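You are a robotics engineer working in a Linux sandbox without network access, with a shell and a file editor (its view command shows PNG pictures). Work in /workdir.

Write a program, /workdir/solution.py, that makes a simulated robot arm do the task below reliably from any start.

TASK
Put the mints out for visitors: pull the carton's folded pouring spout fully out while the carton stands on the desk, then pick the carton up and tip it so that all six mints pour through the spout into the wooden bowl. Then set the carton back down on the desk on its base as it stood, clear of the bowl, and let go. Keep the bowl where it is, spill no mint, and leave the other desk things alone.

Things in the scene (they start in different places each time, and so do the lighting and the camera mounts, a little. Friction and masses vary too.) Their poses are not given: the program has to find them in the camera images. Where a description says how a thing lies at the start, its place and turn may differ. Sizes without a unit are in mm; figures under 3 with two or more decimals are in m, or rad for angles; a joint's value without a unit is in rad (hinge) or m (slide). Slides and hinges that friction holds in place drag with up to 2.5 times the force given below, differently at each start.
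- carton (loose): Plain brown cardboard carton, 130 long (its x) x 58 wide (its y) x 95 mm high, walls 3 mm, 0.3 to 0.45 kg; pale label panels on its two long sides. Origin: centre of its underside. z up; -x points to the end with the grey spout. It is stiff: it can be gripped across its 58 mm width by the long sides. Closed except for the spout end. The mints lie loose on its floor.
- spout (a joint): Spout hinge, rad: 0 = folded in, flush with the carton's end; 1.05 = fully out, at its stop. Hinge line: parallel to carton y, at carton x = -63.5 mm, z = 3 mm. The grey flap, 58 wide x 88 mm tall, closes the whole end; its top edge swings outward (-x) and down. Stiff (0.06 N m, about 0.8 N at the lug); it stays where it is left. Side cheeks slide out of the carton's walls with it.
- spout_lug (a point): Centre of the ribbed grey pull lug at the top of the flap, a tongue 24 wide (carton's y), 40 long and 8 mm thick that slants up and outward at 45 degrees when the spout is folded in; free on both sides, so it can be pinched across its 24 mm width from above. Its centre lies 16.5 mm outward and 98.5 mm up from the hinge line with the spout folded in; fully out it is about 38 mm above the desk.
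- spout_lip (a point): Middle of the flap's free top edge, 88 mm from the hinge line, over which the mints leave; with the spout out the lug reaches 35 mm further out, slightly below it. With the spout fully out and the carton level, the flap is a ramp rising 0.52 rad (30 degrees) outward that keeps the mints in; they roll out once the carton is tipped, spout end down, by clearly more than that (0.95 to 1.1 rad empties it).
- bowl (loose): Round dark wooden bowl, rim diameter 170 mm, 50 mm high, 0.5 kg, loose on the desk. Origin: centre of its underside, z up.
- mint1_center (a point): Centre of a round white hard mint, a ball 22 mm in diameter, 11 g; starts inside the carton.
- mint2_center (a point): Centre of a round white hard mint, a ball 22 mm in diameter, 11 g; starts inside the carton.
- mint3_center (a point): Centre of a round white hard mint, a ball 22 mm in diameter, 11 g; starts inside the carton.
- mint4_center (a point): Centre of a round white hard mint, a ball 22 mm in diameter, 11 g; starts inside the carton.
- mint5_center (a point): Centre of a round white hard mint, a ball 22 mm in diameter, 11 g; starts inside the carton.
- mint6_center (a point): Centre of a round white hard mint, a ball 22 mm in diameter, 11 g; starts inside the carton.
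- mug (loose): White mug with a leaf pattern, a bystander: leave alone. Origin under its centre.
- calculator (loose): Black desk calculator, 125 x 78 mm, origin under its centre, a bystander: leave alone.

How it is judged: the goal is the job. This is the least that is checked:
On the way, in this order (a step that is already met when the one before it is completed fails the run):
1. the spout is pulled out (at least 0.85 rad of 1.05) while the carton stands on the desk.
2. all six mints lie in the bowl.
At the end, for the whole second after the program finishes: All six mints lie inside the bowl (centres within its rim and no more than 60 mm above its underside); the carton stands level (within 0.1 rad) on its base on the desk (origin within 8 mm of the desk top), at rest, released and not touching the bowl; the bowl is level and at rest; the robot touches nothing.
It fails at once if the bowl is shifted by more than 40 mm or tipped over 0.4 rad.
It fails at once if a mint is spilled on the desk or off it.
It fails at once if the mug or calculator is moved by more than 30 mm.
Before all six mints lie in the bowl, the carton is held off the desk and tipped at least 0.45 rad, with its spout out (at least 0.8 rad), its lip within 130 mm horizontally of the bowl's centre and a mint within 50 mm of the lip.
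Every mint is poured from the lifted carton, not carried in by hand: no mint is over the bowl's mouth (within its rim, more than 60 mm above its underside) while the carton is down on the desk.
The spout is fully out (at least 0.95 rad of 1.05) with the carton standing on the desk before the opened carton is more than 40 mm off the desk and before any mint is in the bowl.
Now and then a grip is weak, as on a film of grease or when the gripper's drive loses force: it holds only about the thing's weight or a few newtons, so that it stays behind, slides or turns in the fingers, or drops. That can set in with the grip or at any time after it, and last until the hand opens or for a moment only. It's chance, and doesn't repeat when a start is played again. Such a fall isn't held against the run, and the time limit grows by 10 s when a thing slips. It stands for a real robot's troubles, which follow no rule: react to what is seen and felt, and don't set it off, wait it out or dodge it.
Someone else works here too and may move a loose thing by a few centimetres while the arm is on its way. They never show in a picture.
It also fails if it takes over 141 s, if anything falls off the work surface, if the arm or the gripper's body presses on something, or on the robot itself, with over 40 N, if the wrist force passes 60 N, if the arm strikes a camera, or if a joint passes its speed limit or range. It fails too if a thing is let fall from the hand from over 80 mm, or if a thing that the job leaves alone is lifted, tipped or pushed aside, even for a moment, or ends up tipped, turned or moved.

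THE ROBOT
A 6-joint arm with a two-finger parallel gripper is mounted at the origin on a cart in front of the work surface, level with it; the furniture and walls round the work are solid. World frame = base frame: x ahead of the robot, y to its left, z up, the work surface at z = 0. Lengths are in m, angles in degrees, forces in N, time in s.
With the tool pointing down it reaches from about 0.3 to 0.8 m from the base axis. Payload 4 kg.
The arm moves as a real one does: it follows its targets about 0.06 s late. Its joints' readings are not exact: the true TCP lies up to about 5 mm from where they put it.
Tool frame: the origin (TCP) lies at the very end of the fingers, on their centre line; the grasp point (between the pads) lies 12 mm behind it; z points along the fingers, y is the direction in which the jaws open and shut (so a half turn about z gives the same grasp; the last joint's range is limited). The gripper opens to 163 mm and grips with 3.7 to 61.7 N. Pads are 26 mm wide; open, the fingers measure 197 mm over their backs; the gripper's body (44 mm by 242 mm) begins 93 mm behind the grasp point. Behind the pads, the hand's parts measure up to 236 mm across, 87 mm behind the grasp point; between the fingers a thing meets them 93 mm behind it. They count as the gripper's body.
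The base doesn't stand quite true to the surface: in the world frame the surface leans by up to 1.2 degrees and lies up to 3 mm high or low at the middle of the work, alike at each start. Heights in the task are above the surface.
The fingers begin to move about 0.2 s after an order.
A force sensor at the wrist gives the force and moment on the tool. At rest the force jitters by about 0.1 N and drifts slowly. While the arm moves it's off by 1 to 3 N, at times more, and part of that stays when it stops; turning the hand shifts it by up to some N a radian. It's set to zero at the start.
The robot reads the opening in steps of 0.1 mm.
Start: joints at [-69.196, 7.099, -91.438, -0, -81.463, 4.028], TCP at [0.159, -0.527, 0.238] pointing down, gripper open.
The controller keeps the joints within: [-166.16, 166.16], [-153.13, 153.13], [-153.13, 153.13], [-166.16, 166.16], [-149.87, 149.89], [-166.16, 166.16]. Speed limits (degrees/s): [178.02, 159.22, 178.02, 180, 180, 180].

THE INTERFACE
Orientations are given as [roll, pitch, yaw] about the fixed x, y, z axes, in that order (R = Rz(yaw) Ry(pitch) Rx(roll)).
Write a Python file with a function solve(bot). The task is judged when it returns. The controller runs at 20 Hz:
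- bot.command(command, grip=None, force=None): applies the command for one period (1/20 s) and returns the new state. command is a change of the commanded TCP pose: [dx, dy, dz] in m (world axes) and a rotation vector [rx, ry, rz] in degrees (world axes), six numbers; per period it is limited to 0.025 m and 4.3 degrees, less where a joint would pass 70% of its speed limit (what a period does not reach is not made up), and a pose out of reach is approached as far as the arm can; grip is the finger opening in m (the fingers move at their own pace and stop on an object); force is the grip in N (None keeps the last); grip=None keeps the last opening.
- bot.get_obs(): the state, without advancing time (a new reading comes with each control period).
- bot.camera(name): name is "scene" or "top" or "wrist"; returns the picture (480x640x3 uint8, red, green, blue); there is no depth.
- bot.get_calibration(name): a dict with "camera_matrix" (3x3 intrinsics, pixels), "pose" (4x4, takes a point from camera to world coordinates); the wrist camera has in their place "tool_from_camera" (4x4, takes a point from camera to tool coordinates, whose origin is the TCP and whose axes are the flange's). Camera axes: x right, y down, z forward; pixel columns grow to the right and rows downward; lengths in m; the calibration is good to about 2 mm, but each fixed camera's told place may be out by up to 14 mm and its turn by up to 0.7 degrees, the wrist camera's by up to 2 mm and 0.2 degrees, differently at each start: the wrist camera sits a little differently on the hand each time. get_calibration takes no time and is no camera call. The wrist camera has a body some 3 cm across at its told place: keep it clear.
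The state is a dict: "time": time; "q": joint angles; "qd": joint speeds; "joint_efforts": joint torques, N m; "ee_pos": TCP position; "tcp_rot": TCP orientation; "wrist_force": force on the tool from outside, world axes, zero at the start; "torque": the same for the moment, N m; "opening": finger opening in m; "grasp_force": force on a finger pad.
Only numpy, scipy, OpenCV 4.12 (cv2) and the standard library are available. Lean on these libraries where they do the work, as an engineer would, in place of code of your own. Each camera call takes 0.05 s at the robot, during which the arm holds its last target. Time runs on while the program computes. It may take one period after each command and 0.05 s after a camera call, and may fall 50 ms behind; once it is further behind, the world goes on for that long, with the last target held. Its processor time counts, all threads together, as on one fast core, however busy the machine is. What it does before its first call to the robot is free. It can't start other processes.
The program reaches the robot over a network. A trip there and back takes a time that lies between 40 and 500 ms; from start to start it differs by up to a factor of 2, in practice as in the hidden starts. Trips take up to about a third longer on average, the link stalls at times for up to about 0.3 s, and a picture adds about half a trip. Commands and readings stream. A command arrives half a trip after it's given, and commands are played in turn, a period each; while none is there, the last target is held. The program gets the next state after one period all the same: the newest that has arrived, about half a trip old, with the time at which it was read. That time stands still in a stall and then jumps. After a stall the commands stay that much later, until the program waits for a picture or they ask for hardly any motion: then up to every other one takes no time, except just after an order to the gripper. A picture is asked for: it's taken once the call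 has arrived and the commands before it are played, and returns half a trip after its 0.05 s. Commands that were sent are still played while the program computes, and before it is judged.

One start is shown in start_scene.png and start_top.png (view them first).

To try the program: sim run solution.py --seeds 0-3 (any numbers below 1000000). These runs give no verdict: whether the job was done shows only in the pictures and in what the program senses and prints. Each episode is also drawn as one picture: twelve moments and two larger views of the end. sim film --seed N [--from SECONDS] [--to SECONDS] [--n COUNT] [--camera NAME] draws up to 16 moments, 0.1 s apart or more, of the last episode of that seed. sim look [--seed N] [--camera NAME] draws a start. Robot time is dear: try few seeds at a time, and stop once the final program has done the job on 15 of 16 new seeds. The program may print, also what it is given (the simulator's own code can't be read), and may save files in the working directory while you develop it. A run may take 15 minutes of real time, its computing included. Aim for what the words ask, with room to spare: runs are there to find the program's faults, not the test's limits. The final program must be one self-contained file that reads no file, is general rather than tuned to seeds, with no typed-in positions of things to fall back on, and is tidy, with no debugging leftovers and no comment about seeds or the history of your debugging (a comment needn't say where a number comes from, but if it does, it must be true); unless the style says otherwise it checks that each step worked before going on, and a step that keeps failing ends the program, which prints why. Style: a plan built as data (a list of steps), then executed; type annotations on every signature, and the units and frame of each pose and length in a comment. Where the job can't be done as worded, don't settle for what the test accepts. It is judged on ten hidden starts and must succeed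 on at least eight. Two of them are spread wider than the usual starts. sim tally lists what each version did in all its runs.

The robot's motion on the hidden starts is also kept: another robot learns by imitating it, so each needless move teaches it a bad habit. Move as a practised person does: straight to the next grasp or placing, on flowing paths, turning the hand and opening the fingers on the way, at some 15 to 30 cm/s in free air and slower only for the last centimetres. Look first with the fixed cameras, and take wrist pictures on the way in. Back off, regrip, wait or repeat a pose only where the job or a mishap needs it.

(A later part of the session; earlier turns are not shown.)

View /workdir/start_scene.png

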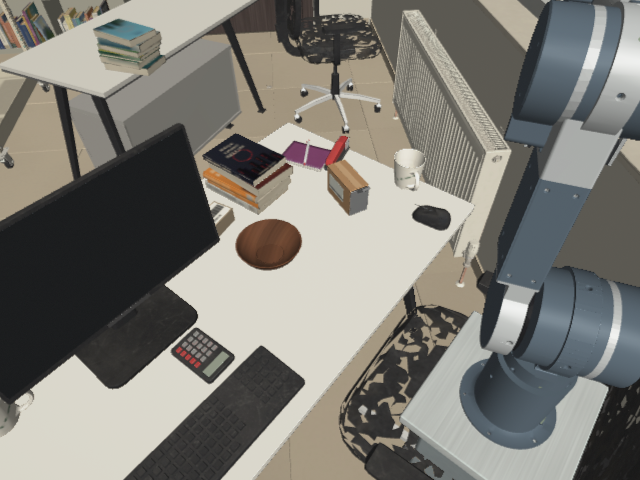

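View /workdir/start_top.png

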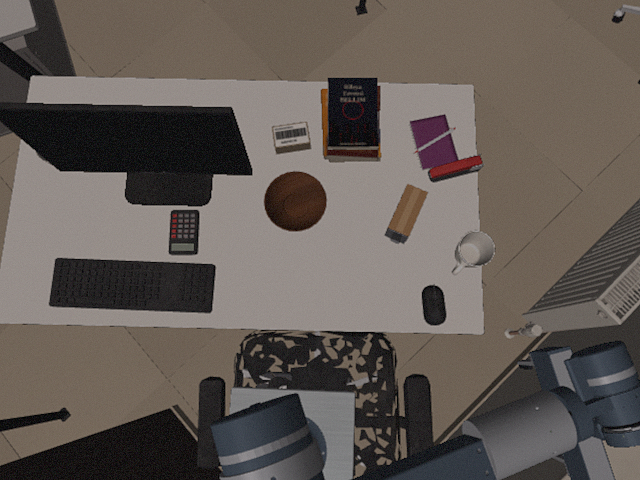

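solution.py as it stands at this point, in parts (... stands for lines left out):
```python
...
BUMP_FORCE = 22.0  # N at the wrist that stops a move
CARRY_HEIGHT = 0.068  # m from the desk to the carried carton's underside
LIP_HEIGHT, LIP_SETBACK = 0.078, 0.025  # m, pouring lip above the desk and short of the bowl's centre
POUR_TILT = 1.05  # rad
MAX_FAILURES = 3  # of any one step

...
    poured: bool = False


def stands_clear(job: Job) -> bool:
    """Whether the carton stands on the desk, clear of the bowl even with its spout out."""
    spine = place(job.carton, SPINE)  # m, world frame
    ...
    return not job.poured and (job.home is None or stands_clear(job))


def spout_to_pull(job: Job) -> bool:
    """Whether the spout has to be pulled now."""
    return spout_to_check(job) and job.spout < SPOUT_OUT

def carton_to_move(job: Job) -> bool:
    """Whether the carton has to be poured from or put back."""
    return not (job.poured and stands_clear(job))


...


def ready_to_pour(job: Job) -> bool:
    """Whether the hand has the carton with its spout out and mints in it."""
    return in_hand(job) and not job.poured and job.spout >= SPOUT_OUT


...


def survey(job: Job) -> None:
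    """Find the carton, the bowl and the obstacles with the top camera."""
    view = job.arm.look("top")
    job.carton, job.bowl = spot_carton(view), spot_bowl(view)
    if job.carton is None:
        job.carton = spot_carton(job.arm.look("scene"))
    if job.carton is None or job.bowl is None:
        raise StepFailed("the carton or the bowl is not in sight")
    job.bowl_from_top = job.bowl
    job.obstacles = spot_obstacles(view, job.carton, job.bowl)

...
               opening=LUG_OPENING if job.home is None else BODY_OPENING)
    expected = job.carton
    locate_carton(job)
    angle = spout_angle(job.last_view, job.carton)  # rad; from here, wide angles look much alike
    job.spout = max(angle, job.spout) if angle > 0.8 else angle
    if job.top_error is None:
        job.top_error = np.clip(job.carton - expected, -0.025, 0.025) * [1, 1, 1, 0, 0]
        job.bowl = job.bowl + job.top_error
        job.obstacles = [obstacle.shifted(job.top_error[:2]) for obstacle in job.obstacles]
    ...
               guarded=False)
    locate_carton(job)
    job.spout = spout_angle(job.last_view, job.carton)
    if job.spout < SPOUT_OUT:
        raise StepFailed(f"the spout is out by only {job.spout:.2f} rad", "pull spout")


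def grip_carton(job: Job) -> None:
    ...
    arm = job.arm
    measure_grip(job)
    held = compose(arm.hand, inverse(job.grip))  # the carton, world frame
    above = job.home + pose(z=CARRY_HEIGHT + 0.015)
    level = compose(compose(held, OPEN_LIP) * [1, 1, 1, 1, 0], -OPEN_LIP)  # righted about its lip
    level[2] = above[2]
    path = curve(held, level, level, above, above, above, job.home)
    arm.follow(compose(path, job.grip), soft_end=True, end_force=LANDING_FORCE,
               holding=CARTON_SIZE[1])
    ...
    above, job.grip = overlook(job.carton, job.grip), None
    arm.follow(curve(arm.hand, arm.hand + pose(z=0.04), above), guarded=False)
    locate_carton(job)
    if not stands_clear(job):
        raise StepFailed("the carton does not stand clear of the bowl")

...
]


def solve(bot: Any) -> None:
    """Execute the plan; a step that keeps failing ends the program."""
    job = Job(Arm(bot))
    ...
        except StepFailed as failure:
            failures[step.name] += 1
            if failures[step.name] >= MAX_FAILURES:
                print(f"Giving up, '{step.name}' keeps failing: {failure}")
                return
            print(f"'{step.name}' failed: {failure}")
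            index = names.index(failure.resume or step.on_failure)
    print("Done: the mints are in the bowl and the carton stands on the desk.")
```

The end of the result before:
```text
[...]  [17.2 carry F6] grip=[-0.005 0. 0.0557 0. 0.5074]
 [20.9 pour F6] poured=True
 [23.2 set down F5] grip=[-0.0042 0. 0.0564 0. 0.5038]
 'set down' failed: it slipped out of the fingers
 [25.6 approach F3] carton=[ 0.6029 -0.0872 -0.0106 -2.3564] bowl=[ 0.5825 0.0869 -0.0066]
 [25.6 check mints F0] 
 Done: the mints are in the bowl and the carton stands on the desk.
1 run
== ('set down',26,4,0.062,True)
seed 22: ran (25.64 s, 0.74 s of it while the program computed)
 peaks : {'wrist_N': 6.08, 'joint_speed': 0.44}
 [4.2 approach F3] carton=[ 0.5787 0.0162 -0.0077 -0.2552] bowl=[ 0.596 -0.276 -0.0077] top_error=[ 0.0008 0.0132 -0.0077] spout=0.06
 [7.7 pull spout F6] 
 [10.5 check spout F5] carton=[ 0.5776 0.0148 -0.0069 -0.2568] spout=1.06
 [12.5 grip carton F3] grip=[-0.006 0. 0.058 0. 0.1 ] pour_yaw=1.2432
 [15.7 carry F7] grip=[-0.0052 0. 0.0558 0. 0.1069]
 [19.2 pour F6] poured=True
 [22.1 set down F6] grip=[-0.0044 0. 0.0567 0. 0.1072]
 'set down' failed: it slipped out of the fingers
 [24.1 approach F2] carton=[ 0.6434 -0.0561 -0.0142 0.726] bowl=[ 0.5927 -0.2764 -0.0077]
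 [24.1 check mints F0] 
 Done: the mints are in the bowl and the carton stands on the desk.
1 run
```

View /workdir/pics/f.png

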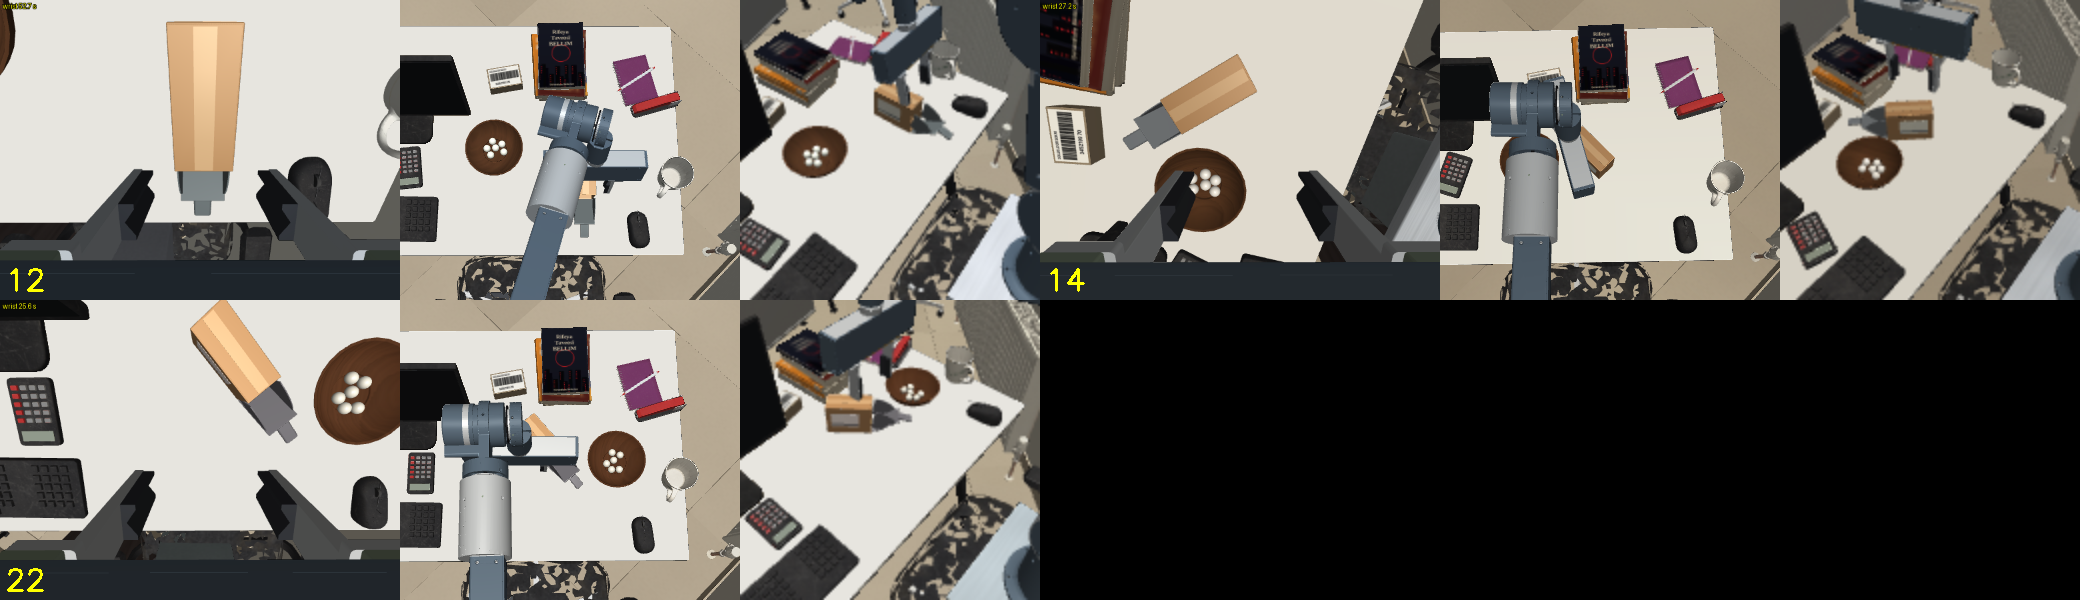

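```bash
cd /workdir; python3 - <<'E'
from ed import Ed
e=Ed()
e.between("def stands_clear","def spout_to_pull",'''def from_bowl(carton: Pose, bowl: Pose) -> Array:
    """World x, y (m) from the bowl's centre to the nearest point under the carton's centre line."""
    offsets = place(carton, SPINE)[:, :2] - bowl[:2]
    return offsets[np.argmin(np.linalg.norm(offsets, axis=1))]


def stands(job: Job) -> bool:
    """Whether the carton was last seen level on the desk."""
    return abs(job.carton[4]) < 0.08 and abs(job.carton[2] - job.bowl[2]) < 0.02


def clear_of_bowl(job: Job) -> bool:
    """Whether the carton is clear of the bowl even with its spout out."""
    gap = np.linalg.norm(from_bowl(job.carton, job.bowl)) - BOWL_RADIUS - CARTON_SIZE[1] / 2  # m
    return gap > 0.01


def at_home(job: Job) -> bool:
    """Whether the carton is where it was first picked up, or has not been picked up yet."""
    return job.home is None or (np.linalg.norm((job.carton - job.home)[:2]) < 0.03
                                and abs(job.carton[3] - job.home[3]) < 0.3)


def spout_to_check(job: Job) -> bool:
    """Whether the spout still matters and the carton stands where it can be worked on."""
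    return not job.poured and stands(job) and (at_home(job) or clear_of_bowl(job))


''')
e.rep("not (job.poured and stands_clear(job))","not (job.poured and stands(job) and at_home(job) and clear_of_bowl(job))")
e.rep("in_hand(job) and not job.poured and job.spout","in_hand(job) and spout_to_check(job) and job.spout")
e.rep("with its spout out and mints in it","with mints in it and its spout seen to be out")
e.rep("    if not stands_clear(job):","    if not (stands(job) and clear_of_bowl(job)):")
e.between("    angle = spout_angle(job.last_view","    if job.top_error is None",'''    if job.spout < SPOUT_OUT:
        job.spout = spout_angle(job.last_view, job.carton)
''')
e.rep("-0.025, 0.025)","-0.03, 0.03)")
e.rep('''    if job.carton is None:
        job.carton = spot_carton(job.arm.look("scene"))
''','''    if job.carton is None:
        job.carton = spot_carton(job.arm.look("scene"))
    if job.bowl is None:
        job.bowl = spot_bowl(job.arm.look("scene"))
''')
e.rep("obstacles with the top camera.","obstacles with the top camera, failing that the other.")
e.rep("    above = job.home + pose(z=CARRY_HEIGHT + 0.015)\n",'''    away = from_bowl(job.home, job.bowl)  # m; the bowl may have been moved toward the place
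    job.home = job.home + pose(*unit(away) * max(HOME_DISTANCE - np.linalg.norm(away), 0))
    above = job.home + pose(z=CARRY_HEIGHT + 0.01)  # world frame
''')
e.rep("above, above, above, job.home)","above, above, above, job.home - pose(z=LANDING_PRESS))")
e.rep("POUR_TILT = ","HOME_DISTANCE = 0.14  # m at least from the bowl's centre to the centre line of the carton put down\nLANDING_PRESS = 0.002  # m of travel past the desk, which the pads take up by sliding\nPOUR_TILT = ")
e.rep("def solve(bot",'''def wind_up(job: Job) -> None:
    """Before giving up, try to put down a carton that is still in the hand."""
    if in_hand(job):
        try:
            set_down(job)
            let_go(job)
        except StepFailed as failure:
            print(f"The carton could not be put back: {failure}")


def solve(bot''')
e.rep('''keeps failing: {failure}")
''','''keeps failing: {failure}")
                wind_up(job)
''')
e.save()
E
awk 'length>100{print FILENAME": "FNR}' solution.py; cat solution.py | sed -n 1,420p
```

```bash
cd /workdir; sleep 2; sed -n '421,$p' solution.py
```

```text
solution.py: 72
solution.py: 421
"""Pull a carton's spout out, pour its mints into a bowl and stand the carton back in its place.

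Units: lengths in m, angles in rad, forces in N, times in s, picture coordinates in px.

A Pose is [x, y, z, yaw, pitch], with the orientation Rz(yaw) Ry(pitch), in the world frame unless
its comment names another. The frames:
  carton  origin at the centre of its underside, z up, -x to the spout; negative pitch pours
  flap    origin on the spout's hinge, the carton's axes when the spout is folded in
  bowl    origin at the centre of its underside, z up
  hand    origin at the grasp point, z toward the wrist, y along the jaws' travel, x toward the
          camera; its pitch is called its lean
"""
from collections import Counter
from dataclasses import dataclass, replace
from functools import partial
from itertools import chain, product
from typing import Any, Callable, Iterable, Optional, Sequence

import cv2
import numpy as np
from scipy import ndimage
from scipy.interpolate import BPoly
from scipy.optimize import least_squares
from scipy.spatial import cKDTree
from scipy.spatial.transform import Rotation

Array = np.ndarray
Pose = np.ndarray  # shape (..., 5), see above

# The things.
CARTON_SIZE = np.array([0.130, 0.058, 0.095])  # m, carton frame
CARTON_CENTRE = np.array([0, 0, 0.0475, 0, 0])  # Pose, carton frame
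HINGE = np.array([-0.0635, 0, 0.003, 0, 0])  # Pose, carton frame
FLAP_SIZE = np.array([0.003, 0.058, 0.088])  # m, flap frame
FLAP_CENTRE = np.array([0, 0, 0.044, 0, 0])  # Pose, flap frame
OPEN_LIP = np.array([-0.140, 0, 0.047, 0, 0])  # Pose, carton frame, with the spout fully out
LUG_CENTRE = np.array([-0.0165, 0, 0.0985, 0, -np.pi / 4])  # Pose, flap frame; z along the lug
LUG_SIZE = np.array([0.008, 0.024, 0.040])  # m, in the axes of LUG_CENTRE
SPINE = np.linspace([-0.15, 0, 0], [0.045, 0, 0], 10)  # m, carton frame: under lug, spout and body
SPOUT_STOP = 1.05  # rad, hinge angle at the stop
SPOUT_OUT = 0.98  # rad, least measured hinge angle that counts as fully out
BOWL_RADIUS, BOWL_HEIGHT = 0.085, 0.050  # m, of the rim, bowl frame
MINT_RADIUS, MINT_COUNT = 0.011, 6  # m; number
CLUTTER_HEIGHT, SCREEN_HEIGHT = 0.11, 0.41  # m above the desk, allowed for desk things and monitor

# The robot.
PAD_DEPTH = 0.012  # m from the TCP back to the grasp point
PALM_DEPTH = 0.087  # m from the grasp point back to the gripper's body
SHOULDER = np.array([0, 0, 0.2974])  # m, world frame
UPPER_ARM, FOREARM, WRIST_OFFSET, HAND_LENGTH = 0.362, 0.5095, 0.054, 0.3305  # m, link lengths
HAND_BALLS = np.array(  # [x, y, z, radius] in m, hand frame: gripper body, camera and wrist
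    [[0, y, z, 0.03] for y in (-0.1, -0.05, 0, 0.05, 0.1) for z in (0.115, 0.15)]
    + [[0.074, 0, 0.161, 0.025], [0, 0, 0.24, 0.04], [0, 0, HAND_LENGTH, 0.06]])
WRIST_ROWS = 420  # px; lower rows of a wrist picture show only the gripper
PERIOD = 0.05  # s
FAST, SLOW = 0.27, 0.05  # m/s, in free air and on the last centimetres
ACCELERATION = 0.7  # m/s^2
TURN_RADIUS = 0.25  # m of travel that a turn of 1 rad counts as when a path is timed

# The way the job is done.
LUG_GRIP = np.array([-0.022, 0, 0.104, 0, 0])  # Pose, flap frame: on the lug's outer half
LUG_PINCH = np.array([0, 0, 0.002, 0, 0])  # Pose, hand frame: puts the lug nearer the fingertips
BODY_GRIP = np.array([-0.006, 0, 0.058, 0, 0])  # Pose, carton frame: a little above its middle
HIGH_GRIP = np.array([-0.006, 0, 0.076, 0, 0])  # Pose, carton frame: fingertips above the rim
OVERLOOK = np.array([-0.05, 0, 0.14, 0, 0])  # Pose, carton frame: the hand sees lid and open spout
LUG_OPENING, LUG_RELEASE, BODY_OPENING = 0.060, 0.034, 0.086  # m between the pads
LUG_FORCE = 4.5  # N of grip, light enough for the lug to pivot between the pads
BODY_FORCE, LANDING_FORCE = 22.0, 8.0  # N of grip; on landing the pads give before the arm presses
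OVERPULL = 0.06  # rad past the stop, for the lug's creep between the pads
BUMP_FORCE = 22.0  # N at the wrist that stops a move
CARRY_HEIGHT = 0.068  # m from the desk to the carried carton's underside
LIP_HEIGHT, LIP_SETBACK = 0.078, 0.025  # m, pouring lip above the desk and short of the bowl's centre
HOME_DISTANCE = 0.14  # m at least from the bowl's centre to the centre line of the carton put down
LANDING_PRESS = 0.002  # m of travel past the desk, which the pads take up by sliding
POUR_TILT = 1.05  # rad
MAX_FAILURES = 3  # of any one step


class StepFailed(Exception):
    """A step's check did not pass."""

    def __init__(self, reason: str, resume: Optional[str] = None) -> None:
        """resume names the step to go on from, where that is not the plan's usual one."""
        super().__init__(reason)
        self.resume = resume


# ---------------------------------------------------------------------------------------- geometry

def pose(x: Any = 0.0, y: Any = 0.0, z: Any = 0.0, yaw: Any = 0.0, pitch: Any = 0.0) -> Pose:
    """Pose(s) from numbers or arrays (m, rad), in the caller's frame."""
    return np.stack(np.broadcast_arrays(x, y, z, yaw, pitch), axis=-1).astype(float)


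def pose_grid(**axes: Array) -> Pose:
    """Every combination of the given values (m, rad) of a Pose's components."""
    return pose(**dict(zip(axes, np.meshgrid(*axes.values())))).reshape(-1, 5)


def span(reach: float, step: float) -> Array:
    """Values from -reach to reach about step apart (both m or both rad)."""
    return np.linspace(-reach, reach, 2 * round(reach / step) + 1)


def nearby(reach: float, step: float = 0.005, **axes: Array) -> Pose:
    """World offsets up to reach m along x and y, step m apart, combined with any other axes."""
    return pose_grid(x=span(reach, step), y=span(reach, step), **axes)


def rotation(frame: Pose) -> Array:
    """Rotation matrices (..., 3, 3) from the frame's axes to its parent's."""
    matrices = Rotation.from_euler("ZY", frame[..., 3:].reshape(-1, 2)).as_matrix()
    return matrices.reshape(*frame.shape[:-1], 3, 3)


def place(frame: Pose, points: Array) -> Array:
    """Points (n, 3; m) of the frame(s) in the parent frame, shape (..., n, 3)."""
    return points @ rotation(frame).swapaxes(-1, -2) + frame[..., None, :3]


def compose(frame: Pose, local: Pose) -> Pose:
    """The parent-frame Pose of a yaw-free Pose given in the frame."""
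    shift = (rotation(frame) @ local[..., :3, None])[..., 0]
    return frame + pose(*np.moveaxis(shift, -1, 0), pitch=local[..., 4])


def inverse(local: Pose) -> Pose:
    """The parent's Pose in the frame of a yaw-free Pose."""
    return compose(pose(pitch=-local[..., 4]), local * [-1, -1, -1, 0, 0])


def relative(frame: Pose, other: Pose) -> Pose:
    """A world Pose expressed in a frame of the same yaw."""
    return pose(*((other - frame)[:3] @ rotation(frame)), pitch=other[4] - frame[4])


def flap_pose(carton: Pose, angle: Any) -> Pose:
    """Pose(s) of the flap at hinge angle(s) in rad, in the frame the carton is given in."""
    return compose(carton, HINGE + pose(pitch=-angle))


def curve(*controls: Pose, samples: int = 60) -> Pose:
    """World Poses along the Bezier curve of the world control Poses."""
    points = np.stack(np.broadcast_arrays(*controls))
    return BPoly(points[:, None], [0, 1])(np.linspace(0, 1, samples))


def unit(vectors: Array) -> Array:
    """The vectors scaled to length 1."""
    return vectors / (np.linalg.norm(vectors, axis=-1, keepdims=True) + 1e-12)


def ring(radius: float, height: float, count: int) -> Array:
    """Points (m) anticlockwise round a frame's z axis."""
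    angle = np.linspace(0, 2 * np.pi, count, endpoint=False)
    return np.c_[radius * np.cos(angle), radius * np.sin(angle), np.full(count, height)]


# ------------------------------------------------------------------------------------------ vision

class View:
    """A picture, scaled so that the bare desk is white (1, 1, 1), and the camera that took it."""

    def __init__(self, picture: Array, intrinsics: Array, camera: Array) -> None:
        """intrinsics: 3x3 in px; camera: 4x4 in m, camera frame to world frame."""
        pixels = picture[::6, ::6].reshape(-1, 3)
        desk = np.median(pixels[pixels[:, 2] >= np.percentile(pixels[:, 2], 75)], axis=0)
        self.colour = cv2.GaussianBlur(picture / desk.astype(np.float32), (0, 0), 0.8)
        self.eye = camera[:3, 3]  # m, world frame
        self.projection = intrinsics @ np.linalg.inv(camera)[:3]  # world m to px
        red, green, blue = cv2.split(self.colour)
        self.tan = np.clip(np.minimum(red - green, green - blue) / 0.14, 0, 1)
        self.warm = np.clip((red - blue) / (red + blue + 0.1) / 0.2, 0, 1)
        self.dark = np.clip((1 - green) / 0.6, 0, 1)
        self.grey = np.minimum(3 * self.dark, 1) * (1 - self.warm)

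    def project(self, points: Array) -> Array:
        """Pixels (..., 2) of world points (..., 3; m)."""
        image = points @ self.projection[:, :3].T + self.projection[:, 3]
        return image[..., :2] / np.maximum(image[..., 2:], 1e-3)

    def read(self, layer: Array, points: Array) -> Array:
        """A layer's values at world points (rows, columns, 3; m)."""
        return sample(layer, self.project(points))

    def colour_step(self, inside: Array, outside: Array) -> Array:
        """How much the colours differ between two sets of pixels (rows, columns, 2)."""
        return np.linalg.norm(sample(self.colour, inside) - sample(self.colour, outside), axis=2)


def sample(layer: Array, pixels: Array) -> Array:
    """A layer's values at pixels (rows, columns, 2), NaN outside the picture."""
    return cv2.remap(layer, pixels.astype(np.float32), None, cv2.INTER_LINEAR,
                     borderValue=(np.nan,) * 3)


def box_outline(view: View, centre: Pose, size: Array, open_end: bool = False) -> Array:
    """Short anticlockwise segments (n, 2, 3; m, the box's frame) round the faces in view.

    centre is the box's world Pose and size its extent in m; open_end leaves out the -x face.
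    """
    eye = (view.eye - centre[:3]) @ rotation(centre)  # m, the box's frame
    edges = []
    for axis, side in product(range(3), (-1, 1)):
        if side * eye[axis] > size[axis] / 2 and not (open_end and (axis, side) == (0, -1)):
            loop = [tuple(np.roll([side, u, v * side], axis))
                    for u, v in ((1, 1), (-1, 1), (-1, -1), (1, -1))]
            edges += zip(loop, loop[1:] + loop[:1])
    segments = [np.empty((0, 2, 3))]
    for start, end in edges:
        if (end, start) not in edges:
            points = np.linspace(start, end, 19)[1:-1] * size / 2
            segments.append(np.stack([points[:-1], points[1:]], axis=1))
    return np.concatenate(segments)


def carton_outline(view: View, carton: Pose) -> Array:
    """Segments (m, carton frame) round the cardboard in view."""
    return box_outline(view, compose(carton, CARTON_CENTRE), CARTON_SIZE, True) + CARTON_CENTRE[:3]


def crossings(view: View, frame: Pose, segments: Array) -> tuple[Array, Array]:
    """Pixel midpoints and outward unit normals of outline segments (m) of a world frame."""
    start, end = (view.project(place(frame, segments[:, i])) for i in (0, 1))
    return (start + end) / 2, unit(end - start)[..., ::-1] * [-1, 1]


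def best_match(view: View, layer: Array, candidates: Pose, inner: Array, outer: Array) -> Pose:
    """The world Pose at which the layer is highest at inner and lowest at outer points (m)."""
    scores = []
    for batch in np.array_split(candidates, len(candidates) // 4000 + 1):
        inside, outside = np.hsplit(view.read(layer, place(batch, np.r_[inner, outer])), 2)
        scores.append(np.nansum(inside - outside - 0.2, axis=1))
    return candidates[np.argmax(np.concatenate(scores))]


def fit_outline(view: View, layer: Array, outline: Callable[[Pose], Array], guess: Pose,
                freedom: Pose) -> tuple[Pose, float]:
    """Snap an outline to the picture's edges; returns the world Pose and the share that matched.

    The layer is high inside the outline; freedom is the guess's uncertainty (m, rad; 0 = known).
    """
    change = np.zeros(5)  # in multiples of freedom
    first_reach = np.clip(4 / np.linalg.norm(view.eye - guess[:3]), 10, 24)  # px, more when near
    for reach in (first_reach, first_reach / 2, 5, 2.5, 2.5):  # px searched to either side
        estimate = guess + change * freedom
        segments = outline(estimate)
        middles, normals = crossings(view, estimate, segments)
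        offsets = span(reach, reach / 30)
        probes = middles[:, None] + offsets[:, None] * normals[:, None]
        inside, outside = probes - normals[:, None], probes + normals[:, None]
        contrast = sample(layer, inside) - sample(layer, outside)
        found = contrast.max(axis=1) > 0.12
        if found.sum() < 20:
            return guess, 0.0
        if reach < 5:
            on_edge = contrast > 0.4 * contrast.max(axis=1, keepdims=True)
            contrast = on_edge * view.colour_step(inside, outside)
        edges = probes[found, contrast[found].argmax(axis=1)]

        def misfit(trial: Array) -> Array:
            """Distances to the edges in px, then the departure from the guess."""
            pixels = crossings(view, guess + trial * freedom, segments[found])[0]
            return np.r_[np.sum((pixels - edges) * normals[found], axis=1), 0.5 * trial]

        fit = least_squares(misfit, change, loss="cauchy", f_scale=reach / 4, max_nfev=12)
        change = fit.x
    in_picture = np.isfinite(contrast).all(axis=1).sum()
    return guess + change * freedom, float(np.sum(np.abs(fit.fun[:-5]) < 1.2) / in_picture)


def lid_points(margin: float) -> Array:
    """Points (m, carton frame) round the carton's top, margin m outside its edges."""
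    half_x, half_y = CARTON_SIZE[:2] / 2 + margin
    sides = product(np.linspace(-0.055, 0.055, 6), (-half_y, half_y), CARTON_SIZE[2:])
    ends = product((-half_x, half_x), np.linspace(-0.02, 0.02, 3), CARTON_SIZE[2:])
    return np.array([*sides, *ends])


def find_carton(view: View, groups: Iterable[Pose], freedom: Pose) -> Optional[Pose]:
    """The carton's world Pose, or None; freedom is as in fit_outline.

    The best of each group of candidate world Poses is fitted in turn, the likeliest group first:
    a later one counts only if it fits clearly better.
    """
    inner, outer = (np.r_[lid_points(0.002 * side), lid_points(0.005 * side)] for side in (-1, 1))
    best, share_needed = None, 0.55
    for candidates in groups:
        guess = best_match(view, view.tan, candidates, inner, outer)
        carton, share = fit_outline(view, view.warm, partial(carton_outline, view), guess, freedom)
        if share > share_needed and abs(carton[4] - guess[4]) < 0.3:
            best, share_needed = carton, share + 0.15
        if share_needed > 0.9:
            break
    return best


def find_bowl(view: View, candidates: Pose) -> Optional[Pose]:
    """The bowl's world Pose near one of the candidates, or None."""
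    wood = (view.dark + view.warm) / 2
    guess = best_match(view, wood, candidates, ring(BOWL_RADIUS - 0.007, BOWL_HEIGHT, 24),
                       ring(BOWL_RADIUS + 0.007, BOWL_HEIGHT, 24))
    rim = ring(BOWL_RADIUS, BOWL_HEIGHT, 280).reshape(-1, 2, 3)
    bowl, matched = fit_outline(view, wood, lambda _: rim, guess, pose(0.02, 0.02))
    return bowl if matched > 0.3 else None


def spout_angle(view: View, carton: Pose) -> float:
    """The hinge angle (rad) at which the outlines of flap and lug lie on edges of the picture."""
    angles = np.arange(-0.02, SPOUT_STOP + 0.05, 0.01)
    scores = np.zeros(len(angles))
    for (centre, size), part in product(((FLAP_CENTRE, FLAP_SIZE), (LUG_CENTRE, LUG_SIZE)),
                                        np.array_split(np.arange(len(angles)), 14)):
        boxes = compose(flap_pose(carton, angles[part]), centre)
        middles, normals = crossings(view, boxes, box_outline(view, boxes.mean(axis=0), size))
        step = np.sqrt(view.colour_step(middles - normals, middles + normals))
        scores[part] += np.mean(np.nan_to_num(step * sample(view.grey, middles - 2 * normals)), 1)
    return float(angles[scores.argmax()])


def count_mints(view: View, bowl: Pose) -> int:
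    """The number of mint-sized white spots in the bowl (a world Pose)."""
    cell = 0.001  # m per element of the plan view
    x, y = np.meshgrid(span(0.07, cell), span(0.07, cell))  # m, bowl frame
    plan = np.nan_to_num(view.read(view.colour, (bowl + pose(x, y, 2 * MINT_RADIUS))[..., :3]))
    white = plan.min(axis=2)
    width = 0.5 * MINT_RADIUS / cell
    spots = -ndimage.gaussian_laplace(white, width) * width ** 2
    peaks = spots == ndimage.maximum_filter(spots, round(1.5 * MINT_RADIUS / cell))
    strengths = spots[peaks & (np.hypot(x, y) < 0.06)]
    return int(np.sum(strengths > max(0.08, 0.4 * strengths.max(initial=0))))


def work_area(cell: float) -> Pose:
    """World Poses (x rows, y columns) on the desk's plane in front of the robot, cell m apart."""
    return pose(*np.meshgrid(np.arange(0.25, 1.0, cell), span(0.7, cell), indexing="ij"))


def spot_carton(view: View, freedom: Pose = pose(0.02, 0.02, yaw=0.2)) -> Optional[Pose]:
    """The standing carton's world Pose anywhere in the work area, or None; see fit_outline."""
    spots = work_area(0.006)
    tan = np.nan_to_num(view.read(view.tan, spots[..., :3] + [0, 0, CARTON_SIZE[2]]))
    likely = spots.reshape(-1, 5)[np.argsort(cv2.blur(tan, (8, 8)), axis=None)[-250:]]
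    candidates = likely[:, None] + pose(yaw=span(np.pi / 2, 0.08))
    carton = find_carton(view, [candidates.reshape(-1, 5)], freedom)
    if carton is None:
        return None
    ends = pose_grid(x=np.array([-0.075, 0.075]), y=span(0.008, 0.004), z=np.array([0.06, 0.1]))
    grey = view.read(view.grey, place(carton, ends[:, :3])[None])[0]
    if np.nansum(grey * ends[:, 0]) > 0:
        carton[3] -= np.copysign(np.pi, carton[3])
    return carton


def spot_bowl(view: View) -> Optional[Pose]:
    """The bowl's world Pose anywhere in the work area, or None."""
    spots = work_area(0.006)
    wood = np.nan_to_num(view.read(view.warm * view.dark, spots[..., :3] + [0, 0, BOWL_HEIGHT]))
    likely = np.argsort(cv2.blur(wood, (20, 20)), axis=None)[-4000:]
    return find_bowl(view, spots.reshape(-1, 5)[likely])


@dataclass(frozen=True)
class Obstacle:
    """Something to keep clear of: a footprint raised to a height."""
    footprint: cKDTree  # x, y in m, world frame
    height: float  # m, world frame
    margin: float  # m of room to leave where possible

    def shifted(self, offset: Array) -> "Obstacle":
        """The obstacle moved by offset (x, y in m, world axes)."""
        return replace(self, footprint=cKDTree(self.footprint.data + offset))

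    def distance(self, points: Array) -> Array:
        """Distances in m from world points (..., 3; m); infinite when far."""
        low = points[..., 2] < self.height + 0.13
        across = np.full(low.shape, np.inf)
        across[low] = self.footprint.query(points[low][:, :2], distance_upper_bound=0.13)[0]
        return np.hypot(across, np.maximum(points[..., 2] - self.height, 0))


def spot_obstacles(view: View, carton: Pose, bowl: Pose) -> list[Obstacle]:
    """All that is not bare desk, carton or bowl; the largest long black thing is the monitor."""
    points = work_area(0.01)[..., :3] + [0, 0, CLUTTER_HEIGHT]  # m, world frame
    dark = np.nan_to_num(view.read(view.dark, points))
    clutter = ndimage.binary_opening(dark > 0.3, np.ones((2, 2)))
    for thing in (carton, bowl):
        clutter &= np.linalg.norm(points[..., :2] - thing[:2], axis=2) > 0.115
    black = (dark > 0.75) & (view.read(view.tan, points) < 0.3)
    labels, _ = ndimage.label(ndimage.binary_opening(ndimage.median_filter(black, 3),
                                                     np.ones((2, 28))))
    screen = labels == 1 + np.argmax(np.bincount(labels.ravel(), minlength=2)[1:])
    return [Obstacle(cKDTree(points[clutter][:, :2]), CLUTTER_HEIGHT, margin=0.02),
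            Obstacle(cKDTree(points[screen][:, :2]), SCREEN_HEIGHT, margin=0.05)]


# ---------------------------------------------------------------------------------------- planning

def shortfall(value: Array, wanted: float, scale: float) -> Array:
    """A cost that is 0 from the wanted value up and 1 at scale below it (all in one unit)."""
    return (np.maximum(wanted - value, 0) / scale) ** 2


def crowding(centres: Array, radii: Any, obstacles: Sequence[Obstacle]) -> Array:
    """The cost of balls (centres (..., n, 3) and radii in m, world frame) near obstacles."""
    gaps = [(obstacle.distance(centres) - radii).min(axis=-1) for obstacle in obstacles]  # m
    return sum(shortfall(gap, obstacle.margin, 0.02) + shortfall(gap, 0.005, 0.003)
               for gap, obstacle in zip(gaps, obstacles))


def awkwardness(hands: Pose, obstacles: Sequence[Obstacle]) -> Array:
    """The cost of world hand Poses near joint limits, the straight wrist or obstacles."""
    axes = rotation(hands)
    wrist = hands[..., :3] + HAND_LENGTH * axes[..., 2]  # m, world frame
    bend_axis = axes[..., 1]
    for _ in range(3):  # the forearm ends beside the wrist, along the axis the wrist bends about
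        forearm_end = wrist + WRIST_OFFSET * bend_axis  # m, world frame
        reach = np.linalg.norm(forearm_end - SHOULDER, axis=-1, keepdims=True)  # m
        outward = unit(forearm_end - SHOULDER)
        upward = unit([0, 0, 1] - outward * outward[..., 2:])
```

```text
        cosine = np.clip((reach ** 2 + FOREARM ** 2 - UPPER_ARM ** 2) / (2 * reach * FOREARM), -1, 1)
        forearm = cosine * outward - np.sqrt(1 - cosine ** 2) * upward
        bend_axis = unit(np.cross(axes[..., 2], forearm))
    bend = np.arccos(np.clip(-np.sum(forearm * axes[..., 2], axis=-1), -1, 1))  # rad, joint 5
    twist = np.arccos(np.clip(np.sum(bend_axis * axes[..., 1], axis=-1), -1, 1))  # rad, joint 6
    housing = np.stack([forearm_end, forearm_end + 0.04 * bend_axis], axis=-2)  # m, world frame
    centres = np.concatenate([place(hands, HAND_BALLS[:, :3]), housing], axis=-2)  # m, world frame
    return (shortfall(reach[..., 0], 0.32, 0.02) + shortfall(-reach[..., 0], -0.81, 0.02)
            + shortfall(-reach[..., 0], -0.85, 0.0003)
            + shortfall(bend, 0.55, 0.1) + shortfall(-twist, -2.4, 0.15)
            + crowding(centres, np.r_[HAND_BALLS[:, 3], 0.065, 0.06], obstacles))


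def pull_path(carton: Pose, angles: Array, lean: Any) -> Pose:
    """World hand Poses pinching the lug at hinge angles (rad), at a lean (rad, carton frame)."""
    lugs = compose(flap_pose(carton, angles), LUG_GRIP + pose(pitch=lean + angles))
    return compose(lugs, LUG_PINCH)


def pour_path(bowl: Pose, yaw: Any, tilts: Any) -> Pose:
    """World carton Poses that keep the lip low over the bowl at a world yaw and tilts (rad)."""
    height = np.interp(tilts, [0, 0.5], [CARRY_HEIGHT + OPEN_LIP[2], LIP_HEIGHT])  # m, bowl frame
    lips = compose(pose(*bowl[:3], yaw), pose(LIP_SETBACK, 0, height, 0, -tilts))
    return compose(lips, -OPEN_LIP)


def carry_path(standing: Pose, aloft: Pose, samples: int = 60) -> Pose:
    """World carton Poses that rise straight off the desk and swing over to the Pose aloft."""
    above = standing * [1, 1, 0, 1, 0] + pose(z=np.maximum(aloft[..., 2], standing[2]) + 0.008)
    return curve(standing, above, above, aloft, samples=samples)


def rise_path(hand: Pose, above: Pose) -> Pose:
    """World hand Poses that start upward and arrive level at the Pose above."""
    return curve(hand, hand + pose(z=above[2] - hand[2]), above)


def vantage(carton: Pose, bowl: Pose) -> Pose:
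    """A world hand Pose above the lug, shifted aside until the wrist camera sees the bowl too."""
    level = carton * [1, 1, 0, 1, 0]
    behind, aside = relative(level, bowl)[:2]  # m, the bowl in the carton frame
    half_view = 0.27 - 0.35 * max(behind, 0)  # m
    shift = np.clip(aside - np.clip(aside, -half_view, half_view), -0.13, 0.13)  # m
    return compose(level, pose(-0.07, shift, 0.26))


def choose_lug_lean(carton: Pose, angle: float, obstacles: Sequence[Obstacle]) -> float:
    """The hand's best lean (rad, carton frame) for pulling the spout out from angle (rad)."""
    leans = np.arange(-0.1, 0.31, 0.025)
    hands = pull_path(carton, np.linspace(angle, SPOUT_STOP, 4)[:, None], leans)
    return float(leans[np.argmin(awkwardness(hands, obstacles).max(axis=0) + (leans - 0.05) ** 2)])


def choose_draw(carton: Pose, obstacles: Sequence[Obstacle]) -> float:
    """How far (m, along its -x) to draw the carton by its lug to make room for the hand over it."""
    draws = np.arange(0, 0.061, 0.02)
    hands = compose(carton, OVERLOOK - pose(x=draws))
    return float(draws[np.argmin(awkwardness(hands, obstacles) + draws / 0.008)])


def overlook(carton: Pose, grip: Pose) -> Pose:
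    """World hand Pose(s) over the carton, leaning a little like the grip (carton frame)."""
    return compose(carton, OVERLOOK + pose(pitch=np.clip(grip[..., 4], 0, 0.2)))


def choose_pour(carton: Pose, bowl: Pose, obstacles: Sequence[Obstacle]) -> tuple[Pose, float]:
    """The hand's Pose on the carton (carton frame) and the world yaw (rad) to pour at."""
    beside_bowl = np.linalg.norm((bowl - carton)[:2]) < BOWL_RADIUS + BODY_OPENING / 2 + 0.035
    options = pose_grid(x=span(0.03, 0.03), yaw=span(2.25, 0.15), pitch=np.arange(-0.4, 0.81, 0.1))
    shifts, turns, leans = options[:, [0, 3, 4]].T  # m along the carton; rad; rad
    grips = (HIGH_GRIP if beside_bowl else BODY_GRIP) + pose(x=shifts, pitch=leans)
    pours = pour_path(bowl, carton[3] + turns, np.linspace(0, POUR_TILT, 4)[:, None])
    cartons = np.concatenate([carry_path(carton, pours[0], samples=11)[[0, 6, 8, 9]], pours])
    floor = place(cartons, SPINE[::3] + [0, 0, 0.025])  # m, world frame
    depth = place(inverse(grips), lid_points(0))[..., 2].max(axis=-1)  # m, lid into the hand
    hands = compose(cartons, grips)
    way_in = (overlook(carton, grips) + hands[0]) / 2
    risk = ((awkwardness(hands, obstacles) + crowding(floor, 0.04, obstacles)).sum(axis=0)
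            + awkwardness(way_in, obstacles) + shortfall(PALM_DEPTH - depth, 0.012, 0.0005))
    travel = np.linalg.norm((pours[0] - carton)[:, :2], axis=1)  # m
    effort = ((travel / TURN_RADIUS) ** 2 + 0.3 * turns ** 2 + 2 * (leans - 0.3) ** 2
              + (shifts / 0.02) ** 2)
    best = np.argmin(risk + effort)
    return grips[best], float(carton[3] + turns[best])


# ------------------------------------------------------------------------------------------ motion

def timetable(path: Pose, speed: Any, soft_end: bool) -> Array:
    """Times (s) at which to pass world Poses, from rest to rest and slowing for bends.

    speed is the limit in m/s, one for all or one a Pose; soft_end slows the last centimetres.
    """
    steps = np.diff(path, axis=0) * [1, 1, 1, TURN_RADIUS, TURN_RADIUS]  # m
    lengths = np.linalg.norm(steps, axis=1) + 1e-9  # m
    along = np.r_[0, np.cumsum(lengths)]  # m
    bends = np.linalg.norm(np.diff(unit(steps), axis=0), axis=1) + 1e-9  # rad
    limit = np.where(soft_end & (along > along[-1] - 0.015), SLOW, speed)  # m/s
    limit[1:-1] = np.minimum(limit[1:-1], np.sqrt(ACCELERATION * lengths[1:] / bends))
    limit[[0, -1]] = 0
    pace = np.sqrt(np.min(limit ** 2 + 2 * ACCELERATION * np.abs(along[:, None] - along), axis=1))
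    return np.r_[0, np.cumsum(2 * lengths / (pace[1:] + pace[:-1]))]


class Arm:
    """The robot, driven along paths of world hand Poses."""

    def __init__(self, bot: Any) -> None:
        self.bot = bot
        self.state = bot.get_obs()
        self.tcp, self.turn = self.measured()  # the commanded TCP: m and Rotation, world frame
        self.force = 0.0  # N, of the last grasp

    def measured(self) -> tuple[Array, Rotation]:
        """The TCP's place (m) and orientation in the world frame as last read."""
        return (np.array(self.state["ee_pos"]),
                Rotation.from_euler("xyz", self.state["tcp_rot"], degrees=True))

    @property
    def hand(self) -> Pose:
        """The commanded world Pose of the hand."""
        yaw, pitch, _ = self.turn.as_euler("ZYX")
        return pose(*(self.tcp - self.turn.apply([0, 0, PAD_DEPTH])), yaw, pitch)

    def holds(self, width: float) -> bool:
        """Whether the jaws stand about width m apart."""
        return abs(self.state["opening"] - width) < 0.005

    def command(self, hand: Pose, opening: Optional[float], force: Optional[float]) -> None:
        """One period toward a world hand Pose, optionally with an opening (m) and a grip (N)."""
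        turn = Rotation.from_euler("ZYX", [hand[3], hand[4], np.pi])
        tcp = hand[:3] + turn.apply([0, 0, PAD_DEPTH])  # m, world frame
        change = np.r_[tcp - self.tcp, (turn * self.turn.inv()).as_rotvec(degrees=True)]
        self.state = self.bot.command(change, grip=opening, force=force)
        self.tcp, self.turn = tcp, turn

    def follow(self, path: Pose, speed: Any = FAST, soft_end: bool = False,
               opening: Optional[float] = None, end_opening: Optional[float] = None,
               end_force: Optional[float] = None, holding: Optional[float] = None,
               guarded: bool = True) -> None:
        """Run along world hand Poses from rest to rest; speed and soft_end are as in timetable.

        The jaws go to opening (m) on the way, and to end_opening (m) or end_force (N) near the
        end. Fails on a bump if guarded, and when the thing held (holding m wide) is lost or,
        unless it is being landed anyway, gripped only weakly.
        """
        times = timetable(path, speed, soft_end)  # s
        clock, rate, weak_periods = 0.0, 1.0, 0
        while clock < times[-1] and rate > 0:
            clock += rate * PERIOD
            hand = pose(*(np.interp(clock, times, column) for column in path.T))  # world frame
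            ending = np.linalg.norm((hand - path[-1])[:3]) < 0.04
            self.command(hand, end_opening if ending and end_opening else opening,
                         end_force if ending else None)
            if guarded and np.linalg.norm(self.state["wrist_force"]) > BUMP_FORCE:
                raise StepFailed("the hand bumped into something")
            if holding and not self.holds(holding):
                raise StepFailed("it slipped out of the fingers")
            weak = holding and not end_force and self.state["grasp_force"] < 0.5 * self.force
            weak_periods = weak_periods + 1 if weak else 0
            if weak_periods > 5 or rate < 1:
                rate -= 0.2  # brake gently, so as not to shake the thing loose
        if rate < 1:
            raise StepFailed("the grip has gone weak")

    def grasp(self, width: float, force: float) -> None:
        """Close with force (N) and check that the jaws stop on something width m wide."""
        self.force = force
        for _ in range(40):
            self.command(self.hand, 0.0, force)
            if self.holds(width) and self.state["grasp_force"] > 0.6 * force:
                return
            if self.state["opening"] < width / 2:
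                break
        raise StepFailed(f"no firm grip: jaws at {1000 * self.state['opening']:.0f} mm "
                         f"with {self.state['grasp_force']:.0f} N")

    def release(self, opening: float) -> None:
        """Start opening to opening (m) and wait until the pads have let go."""
        free = min(self.state["opening"] + 0.003, opening - 0.003)  # m
        for _ in range(40):
            if self.state["opening"] > free:
                return
            self.command(self.hand, opening, None)
        raise StepFailed("the jaws do not open")

    def look(self, name: str) -> View:
        """Take a picture with the named camera."""
        calibration = self.bot.get_calibration(name)
        intrinsics = np.array(calibration["camera_matrix"])
        if name != "wrist":
            return View(self.bot.camera(name), intrinsics, np.array(calibration["pose"]))
        for _ in range(2):  # the arm trails its target
            self.command(self.hand, None, None)
        picture = self.bot.camera(name)[:WRIST_ROWS]
        self.state = self.bot.get_obs()
        tcp, turn = self.measured()
        if np.linalg.norm(tcp - self.tcp) > 0.004 or (turn * self.turn.inv()).magnitude() > 0.02:
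            self.tcp, self.turn = tcp, turn  # the controller drops motion that it cannot make
        tool = np.eye(4)  # m, tool frame to world frame
        tool[:3, :3], tool[:3, 3] = turn.as_matrix(), tcp
        return View(picture, intrinsics, tool @ calibration["tool_from_camera"])


# ------------------------------------------------------------------------------------------- steps

@dataclass
class Job:
    """The arm and what is known so far."""
    arm: Arm
    carton: Optional[Pose] = None  # world frame, where it was last seen or put down
    home: Optional[Pose] = None  # world frame, where the carton stood when first picked up
    bowl: Optional[Pose] = None  # world frame
    bowl_from_top: Optional[Pose] = None  # world frame, as the top camera places the bowl
    top_error: Optional[Pose] = None  # world axes, to be added to what the top camera reports
    grip: Optional[Pose] = None  # carton frame, the hand while it has the carton
    last_view: Optional[View] = None  # the wrist picture in which the carton was last looked for
    obstacles: Sequence[Obstacle] = ()
    spout: float = 0.0  # rad, hinge angle
    pour_yaw: float = 0.0  # rad, world frame
    poured: bool = False


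def from_bowl(carton: Pose, bowl: Pose) -> Array:
    """World x, y (m) from the bowl's centre to the nearest point under the carton's centre line."""
    offsets = place(carton, SPINE)[:, :2] - bowl[:2]
    return offsets[np.argmin(np.linalg.norm(offsets, axis=1))]


def stands(job: Job) -> bool:
    """Whether the carton was last seen level on the desk."""
    return abs(job.carton[4]) < 0.08 and abs(job.carton[2] - job.bowl[2]) < 0.02


def clear_of_bowl(job: Job) -> bool:
    """Whether the carton is clear of the bowl even with its spout out."""
    gap = np.linalg.norm(from_bowl(job.carton, job.bowl)) - BOWL_RADIUS - CARTON_SIZE[1] / 2  # m
    return gap > 0.01


def at_home(job: Job) -> bool:
    """Whether the carton is where it was first picked up, or has not been picked up yet."""
    return job.home is None or (np.linalg.norm((job.carton - job.home)[:2]) < 0.03
                                and abs(job.carton[3] - job.home[3]) < 0.3)


def spout_to_check(job: Job) -> bool:
    """Whether the spout still matters and the carton stands where it can be worked on."""
    return not job.poured and stands(job) and (at_home(job) or clear_of_bowl(job))


def spout_to_pull(job: Job) -> bool:
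    """Whether the spout has to be pulled now."""
    return spout_to_check(job) and job.spout < SPOUT_OUT


def carton_to_move(job: Job) -> bool:
    """Whether the carton has to be poured from or put back."""
    return not (job.poured and stands(job) and at_home(job) and clear_of_bowl(job))


def in_hand(job: Job) -> bool:
    """Whether the carton has been gripped and not let go."""
    return job.grip is not None


def ready_to_pour(job: Job) -> bool:
    """Whether the hand has the carton with mints in it and its spout seen to be out."""
    return in_hand(job) and spout_to_check(job) and job.spout >= SPOUT_OUT


def always(job: Job) -> bool:
    """The condition of a step that is never skipped."""
    return True


def survey(job: Job) -> None:
    """Find the carton, the bowl and the obstacles with the top camera, failing that the other."""
    view = job.arm.look("top")
    job.carton, job.bowl = spot_carton(view), spot_bowl(view)
    if job.carton is None:
        job.carton = spot_carton(job.arm.look("scene"))
    if job.bowl is None:
        job.bowl = spot_bowl(job.arm.look("scene"))
    if job.carton is None or job.bowl is None:
        raise StepFailed("the carton or the bowl is not in sight")
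    job.bowl_from_top = job.bowl
    job.obstacles = spot_obstacles(view, job.carton, job.bowl)


def locate_carton(job: Job) -> None:
    """Find the carton with the wrist camera: near where it was, else anywhere, else propped up."""
    view = job.last_view = job.arm.look("wrist")
    level = job.carton * [1, 1, 1, 1, 0]
    freedom = pose(0.02, 0.02, 0.005, 0.2)
    carton = find_carton(view, [level + nearby(0.07, yaw=span(0.32, 0.08))], freedom)
    if carton is None:
        carton = spot_carton(view, freedom)
    if carton is None:
        around = nearby(0.1, 0.008, z=np.arange(0.01, 0.11, 0.03), yaw=span(0.45, 0.15))
        groups = (level + around + pose(pitch=pitch) for pitch in (0.3, -0.3, -0.6, 0.6, -0.9))
        carton = find_carton(view, groups, pose(0.02, 0.02, 0.03, 0.2, 0.3))
    if carton is None:
        raise StepFailed("the wrist camera sees no upright carton")
    job.carton = carton


def approach(job: Job) -> None:
    """Come in above the lug and measure the carton and the bowl with the wrist camera."""
    arm = job.arm
    if in_hand(job):  # it has dropped or stayed behind, somewhere below the hand
        job.carton = compose(arm.hand, inverse(job.grip)) * [1, 1, 0, 1, 0] + pose(z=job.home[2])
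        job.grip = None
    if arm.holds(CARTON_SIZE[1]):
        arm.release(BODY_OPENING)
    arm.follow(rise_path(arm.hand, vantage(job.carton, job.bowl)), guarded=False,
               opening=LUG_OPENING if job.home is None else BODY_OPENING)
    expected = job.carton
    locate_carton(job)
    if job.spout < SPOUT_OUT:
        job.spout = spout_angle(job.last_view, job.carton)
    if job.top_error is None:
        job.top_error = np.clip(job.carton - expected, -0.03, 0.03) * [1, 1, 1, 0, 0]
        job.bowl = job.bowl + job.top_error
        job.obstacles = [obstacle.shifted(job.top_error[:2]) for obstacle in job.obstacles]
    bowl = find_bowl(job.last_view, job.bowl + nearby(0.08))
    if bowl is not None:
        job.bowl = bowl


def pull_spout(job: Job) -> None:
    """Pinch the lug and swing it to the stop; draw the carton on by it if the hand needs room."""
    arm = job.arm
    lean = choose_lug_lean(job.carton, job.spout, job.obstacles)
    path = pull_path(job.carton, np.linspace(job.spout, SPOUT_STOP + OVERPULL, 40), lean)
    arm.follow(curve(arm.hand, path[0] + pose(z=0.06), path[0]), soft_end=True,
               opening=LUG_OPENING if job.spout < 0.7 else LUG_RELEASE + 0.006)
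    arm.grasp(LUG_SIZE[1], LUG_FORCE)
    arm.follow(path, speed=0.14, soft_end=True, holding=LUG_SIZE[1])
    draw = choose_draw(job.carton, job.obstacles)
    if draw > 0:
        drawn = compose(job.carton, pose(x=-draw))  # world frame
        arm.follow(curve(arm.hand, arm.hand + drawn - job.carton), speed=0.1, holding=LUG_SIZE[1])
        job.carton = drawn


def check_spout(job: Job) -> None:
    """Let go of the lug and, on the way up and over to the carton, see that the spout is out."""
    arm = job.arm
    arm.release(LUG_RELEASE)
    grip, _ = choose_pour(job.carton, job.bowl, job.obstacles)
    arm.follow(rise_path(arm.hand, overlook(job.carton, grip)), end_opening=BODY_OPENING,
               guarded=False)
    locate_carton(job)
    job.spout = spout_angle(job.last_view, job.carton)
    if job.spout < SPOUT_OUT:
        raise StepFailed(f"the spout is out by only {job.spout:.2f} rad", "pull spout")


def grip_carton(job: Job) -> None:
    """Grip the carton across its long sides."""
    arm = job.arm
    if job.home is None:
        job.home = job.carton
    grip, job.pour_yaw = choose_pour(job.carton, job.bowl, job.obstacles)
    hand = compose(job.carton, grip)  # world frame
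    arm.follow(curve(arm.hand, hand + pose(z=0.07), hand + pose(z=0.05), hand), soft_end=True,
               opening=BODY_OPENING)
    arm.grasp(CARTON_SIZE[1], BODY_FORCE)
    job.grip = grip


def measure_grip(job: Job) -> Pose:
    """See how the carton now sits in the fingers; returns the grip's change (carton frame)."""
    view, hand, before = job.arm.look("wrist"), job.arm.hand, job.grip
    if not job.arm.holds(CARTON_SIZE[1]):
        raise StepFailed("the carton is no longer in the fingers", "approach")
    slides = pose_grid(x=span(0.04, 0.003), z=np.arange(-0.015, 0.05, 0.003))  # carton frame
    grips = [before[None]] + [before + slides + pose(pitch=turn)
                              for turn in sorted(span(1.05, 0.15), key=abs)]
    carton = find_carton(view, (compose(hand, inverse(group)) for group in grips),
                         pose(0.02, 0.02, 0.02, 0.01, 0.3))
    if carton is not None:
        job.grip = relative(carton, hand) * [1, 0, 1, 0, 1]
    return job.grip - before


def carry(job: Job) -> None:
    """Lift the carton, bring its lip over the bowl and see that it has not slipped."""
    path = carry_path(job.carton, pour_path(job.bowl, job.pour_yaw, 0.0))
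    job.arm.follow(compose(path, job.grip), speed=0.22, holding=CARTON_SIZE[1])
    slip = measure_grip(job)
    if np.linalg.norm(slip[:3]) > 0.015 or abs(slip[4]) > 0.15:
        raise StepFailed("the carton has shifted in the fingers")


def pour(job: Job) -> None:
    """See that the bowl is still in its place, then tip the carton, slowly while the mints roll."""
    arm = job.arm
    seen = find_bowl(arm.look("top"), job.bowl_from_top + nearby(0.06))
    if seen is not None and np.linalg.norm(seen - job.bowl_from_top) > 0.008:
        job.bowl, job.bowl_from_top = seen + job.top_error, seen
    tilts = np.linspace(0, POUR_TILT, 60)  # rad
    path = compose(pour_path(job.bowl, job.pour_yaw, tilts), job.grip)
    path += np.interp(tilts, [0, 0.2], [1, 0])[:, None] * (arm.hand - path[0])
    speed = np.interp(tilts, [0.35, 0.5, 0.8, 0.95], [0.15, 0.08, 0.08, 0.14])  # m/s
    arm.follow(path, speed=speed, holding=CARTON_SIZE[1])
    job.poured = True


def set_down(job: Job) -> None:
    """Check the grip as the last mints run out, then right the carton and stand it where it was."""
    arm = job.arm
    measure_grip(job)
    held = compose(arm.hand, inverse(job.grip))  # the carton, world frame
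    away = from_bowl(job.home, job.bowl)  # m; the bowl may have been moved toward the place
    job.home = job.home + pose(*unit(away) * max(HOME_DISTANCE - np.linalg.norm(away), 0))
    above = job.home + pose(z=CARRY_HEIGHT + 0.01)  # world frame
    level = compose(compose(held, OPEN_LIP) * [1, 1, 1, 1, 0], -OPEN_LIP)  # righted about its lip
    level[2] = above[2]
    path = curve(held, level, level, above, above, above, job.home - pose(z=LANDING_PRESS))
    arm.follow(compose(path, job.grip), soft_end=True, end_force=LANDING_FORCE,
               holding=CARTON_SIZE[1])
    job.carton = job.home


def let_go(job: Job) -> None:
    """Open the hand, draw it up and see that the carton stands clear of the bowl."""
    arm = job.arm
    arm.release(BODY_OPENING)
    above, job.grip = overlook(job.carton, job.grip), None
    arm.follow(curve(arm.hand, arm.hand + pose(z=0.04), above), guarded=False)
    locate_carton(job)
    if not (stands(job) and clear_of_bowl(job)):
        raise StepFailed("the carton does not stand clear of the bowl")


def check_mints(job: Job) -> None:
    """Count the mints in the bowl, with one camera after another until all are seen."""
    if not job.poured:
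        raise StepFailed("the mints are still to be poured")
    most = 0
    for view in chain([job.last_view], map(job.arm.look, ("top", "scene"))):
        bowl = find_bowl(view, job.bowl + nearby(0.07))
        if bowl is not None:
            most = max(most, count_mints(view, bowl))
        if most >= MINT_COUNT:
            return
    job.poured = False
    raise StepFailed(f"only {most} of {MINT_COUNT} mints are seen in the bowl")


# -------------------------------------------------------------------------------------------- plan

@dataclass(frozen=True)
class Step:
    """An action, the condition under which it is done and the step to go on from if it fails."""
    name: str
    action: Callable[[Job], None]
    needed: Callable[[Job], bool]
    on_failure: str


PLAN = [
    Step("survey", survey, always, on_failure="survey"),
    Step("approach", approach, always, on_failure="approach"),
    Step("pull spout", pull_spout, spout_to_pull, on_failure="check spout"),
    Step("check spout", check_spout, spout_to_check, on_failure="approach"),
    Step("grip carton", grip_carton, carton_to_move, on_failure="approach"),
    Step("carry", carry, ready_to_pour, on_failure="set down"),
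    Step("pour", pour, ready_to_pour, on_failure="set down"),
    Step("set down", set_down, in_hand, on_failure="approach"),
    Step("let go", let_go, in_hand, on_failure="approach"),
    Step("check mints", check_mints, always, on_failure="check spout"),
]


def wind_up(job: Job) -> None:
    """Before giving up, try to put down a carton that is still in the hand."""
    if in_hand(job):
        try:
            set_down(job)
            let_go(job)
        except StepFailed as failure:
            print(f"The carton could not be put back: {failure}")


def solve(bot: Any) -> None:
    """Execute the plan; a step that keeps failing ends the program."""
    job = Job(Arm(bot))
    names = [step.name for step in PLAN]
    failures = Counter()
    index = 0
    while index < len(PLAN):
        step = PLAN[index]
        try:
            if step.needed(job):
                step.action(job)
            index += 1
        except StepFailed as failure:
            failures[step.name] += 1
            if failures[step.name] >= MAX_FAILURES:
                print(f"Giving up, '{step.name}' keeps failing: {failure}")
                wind_up(job)
                return
            print(f"'{step.name}' failed: {failure}")
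            index = names.index(failure.resume or step.on_failure)
    print("Done: the mints are in the bowl and the carton stands on the desk.")
```

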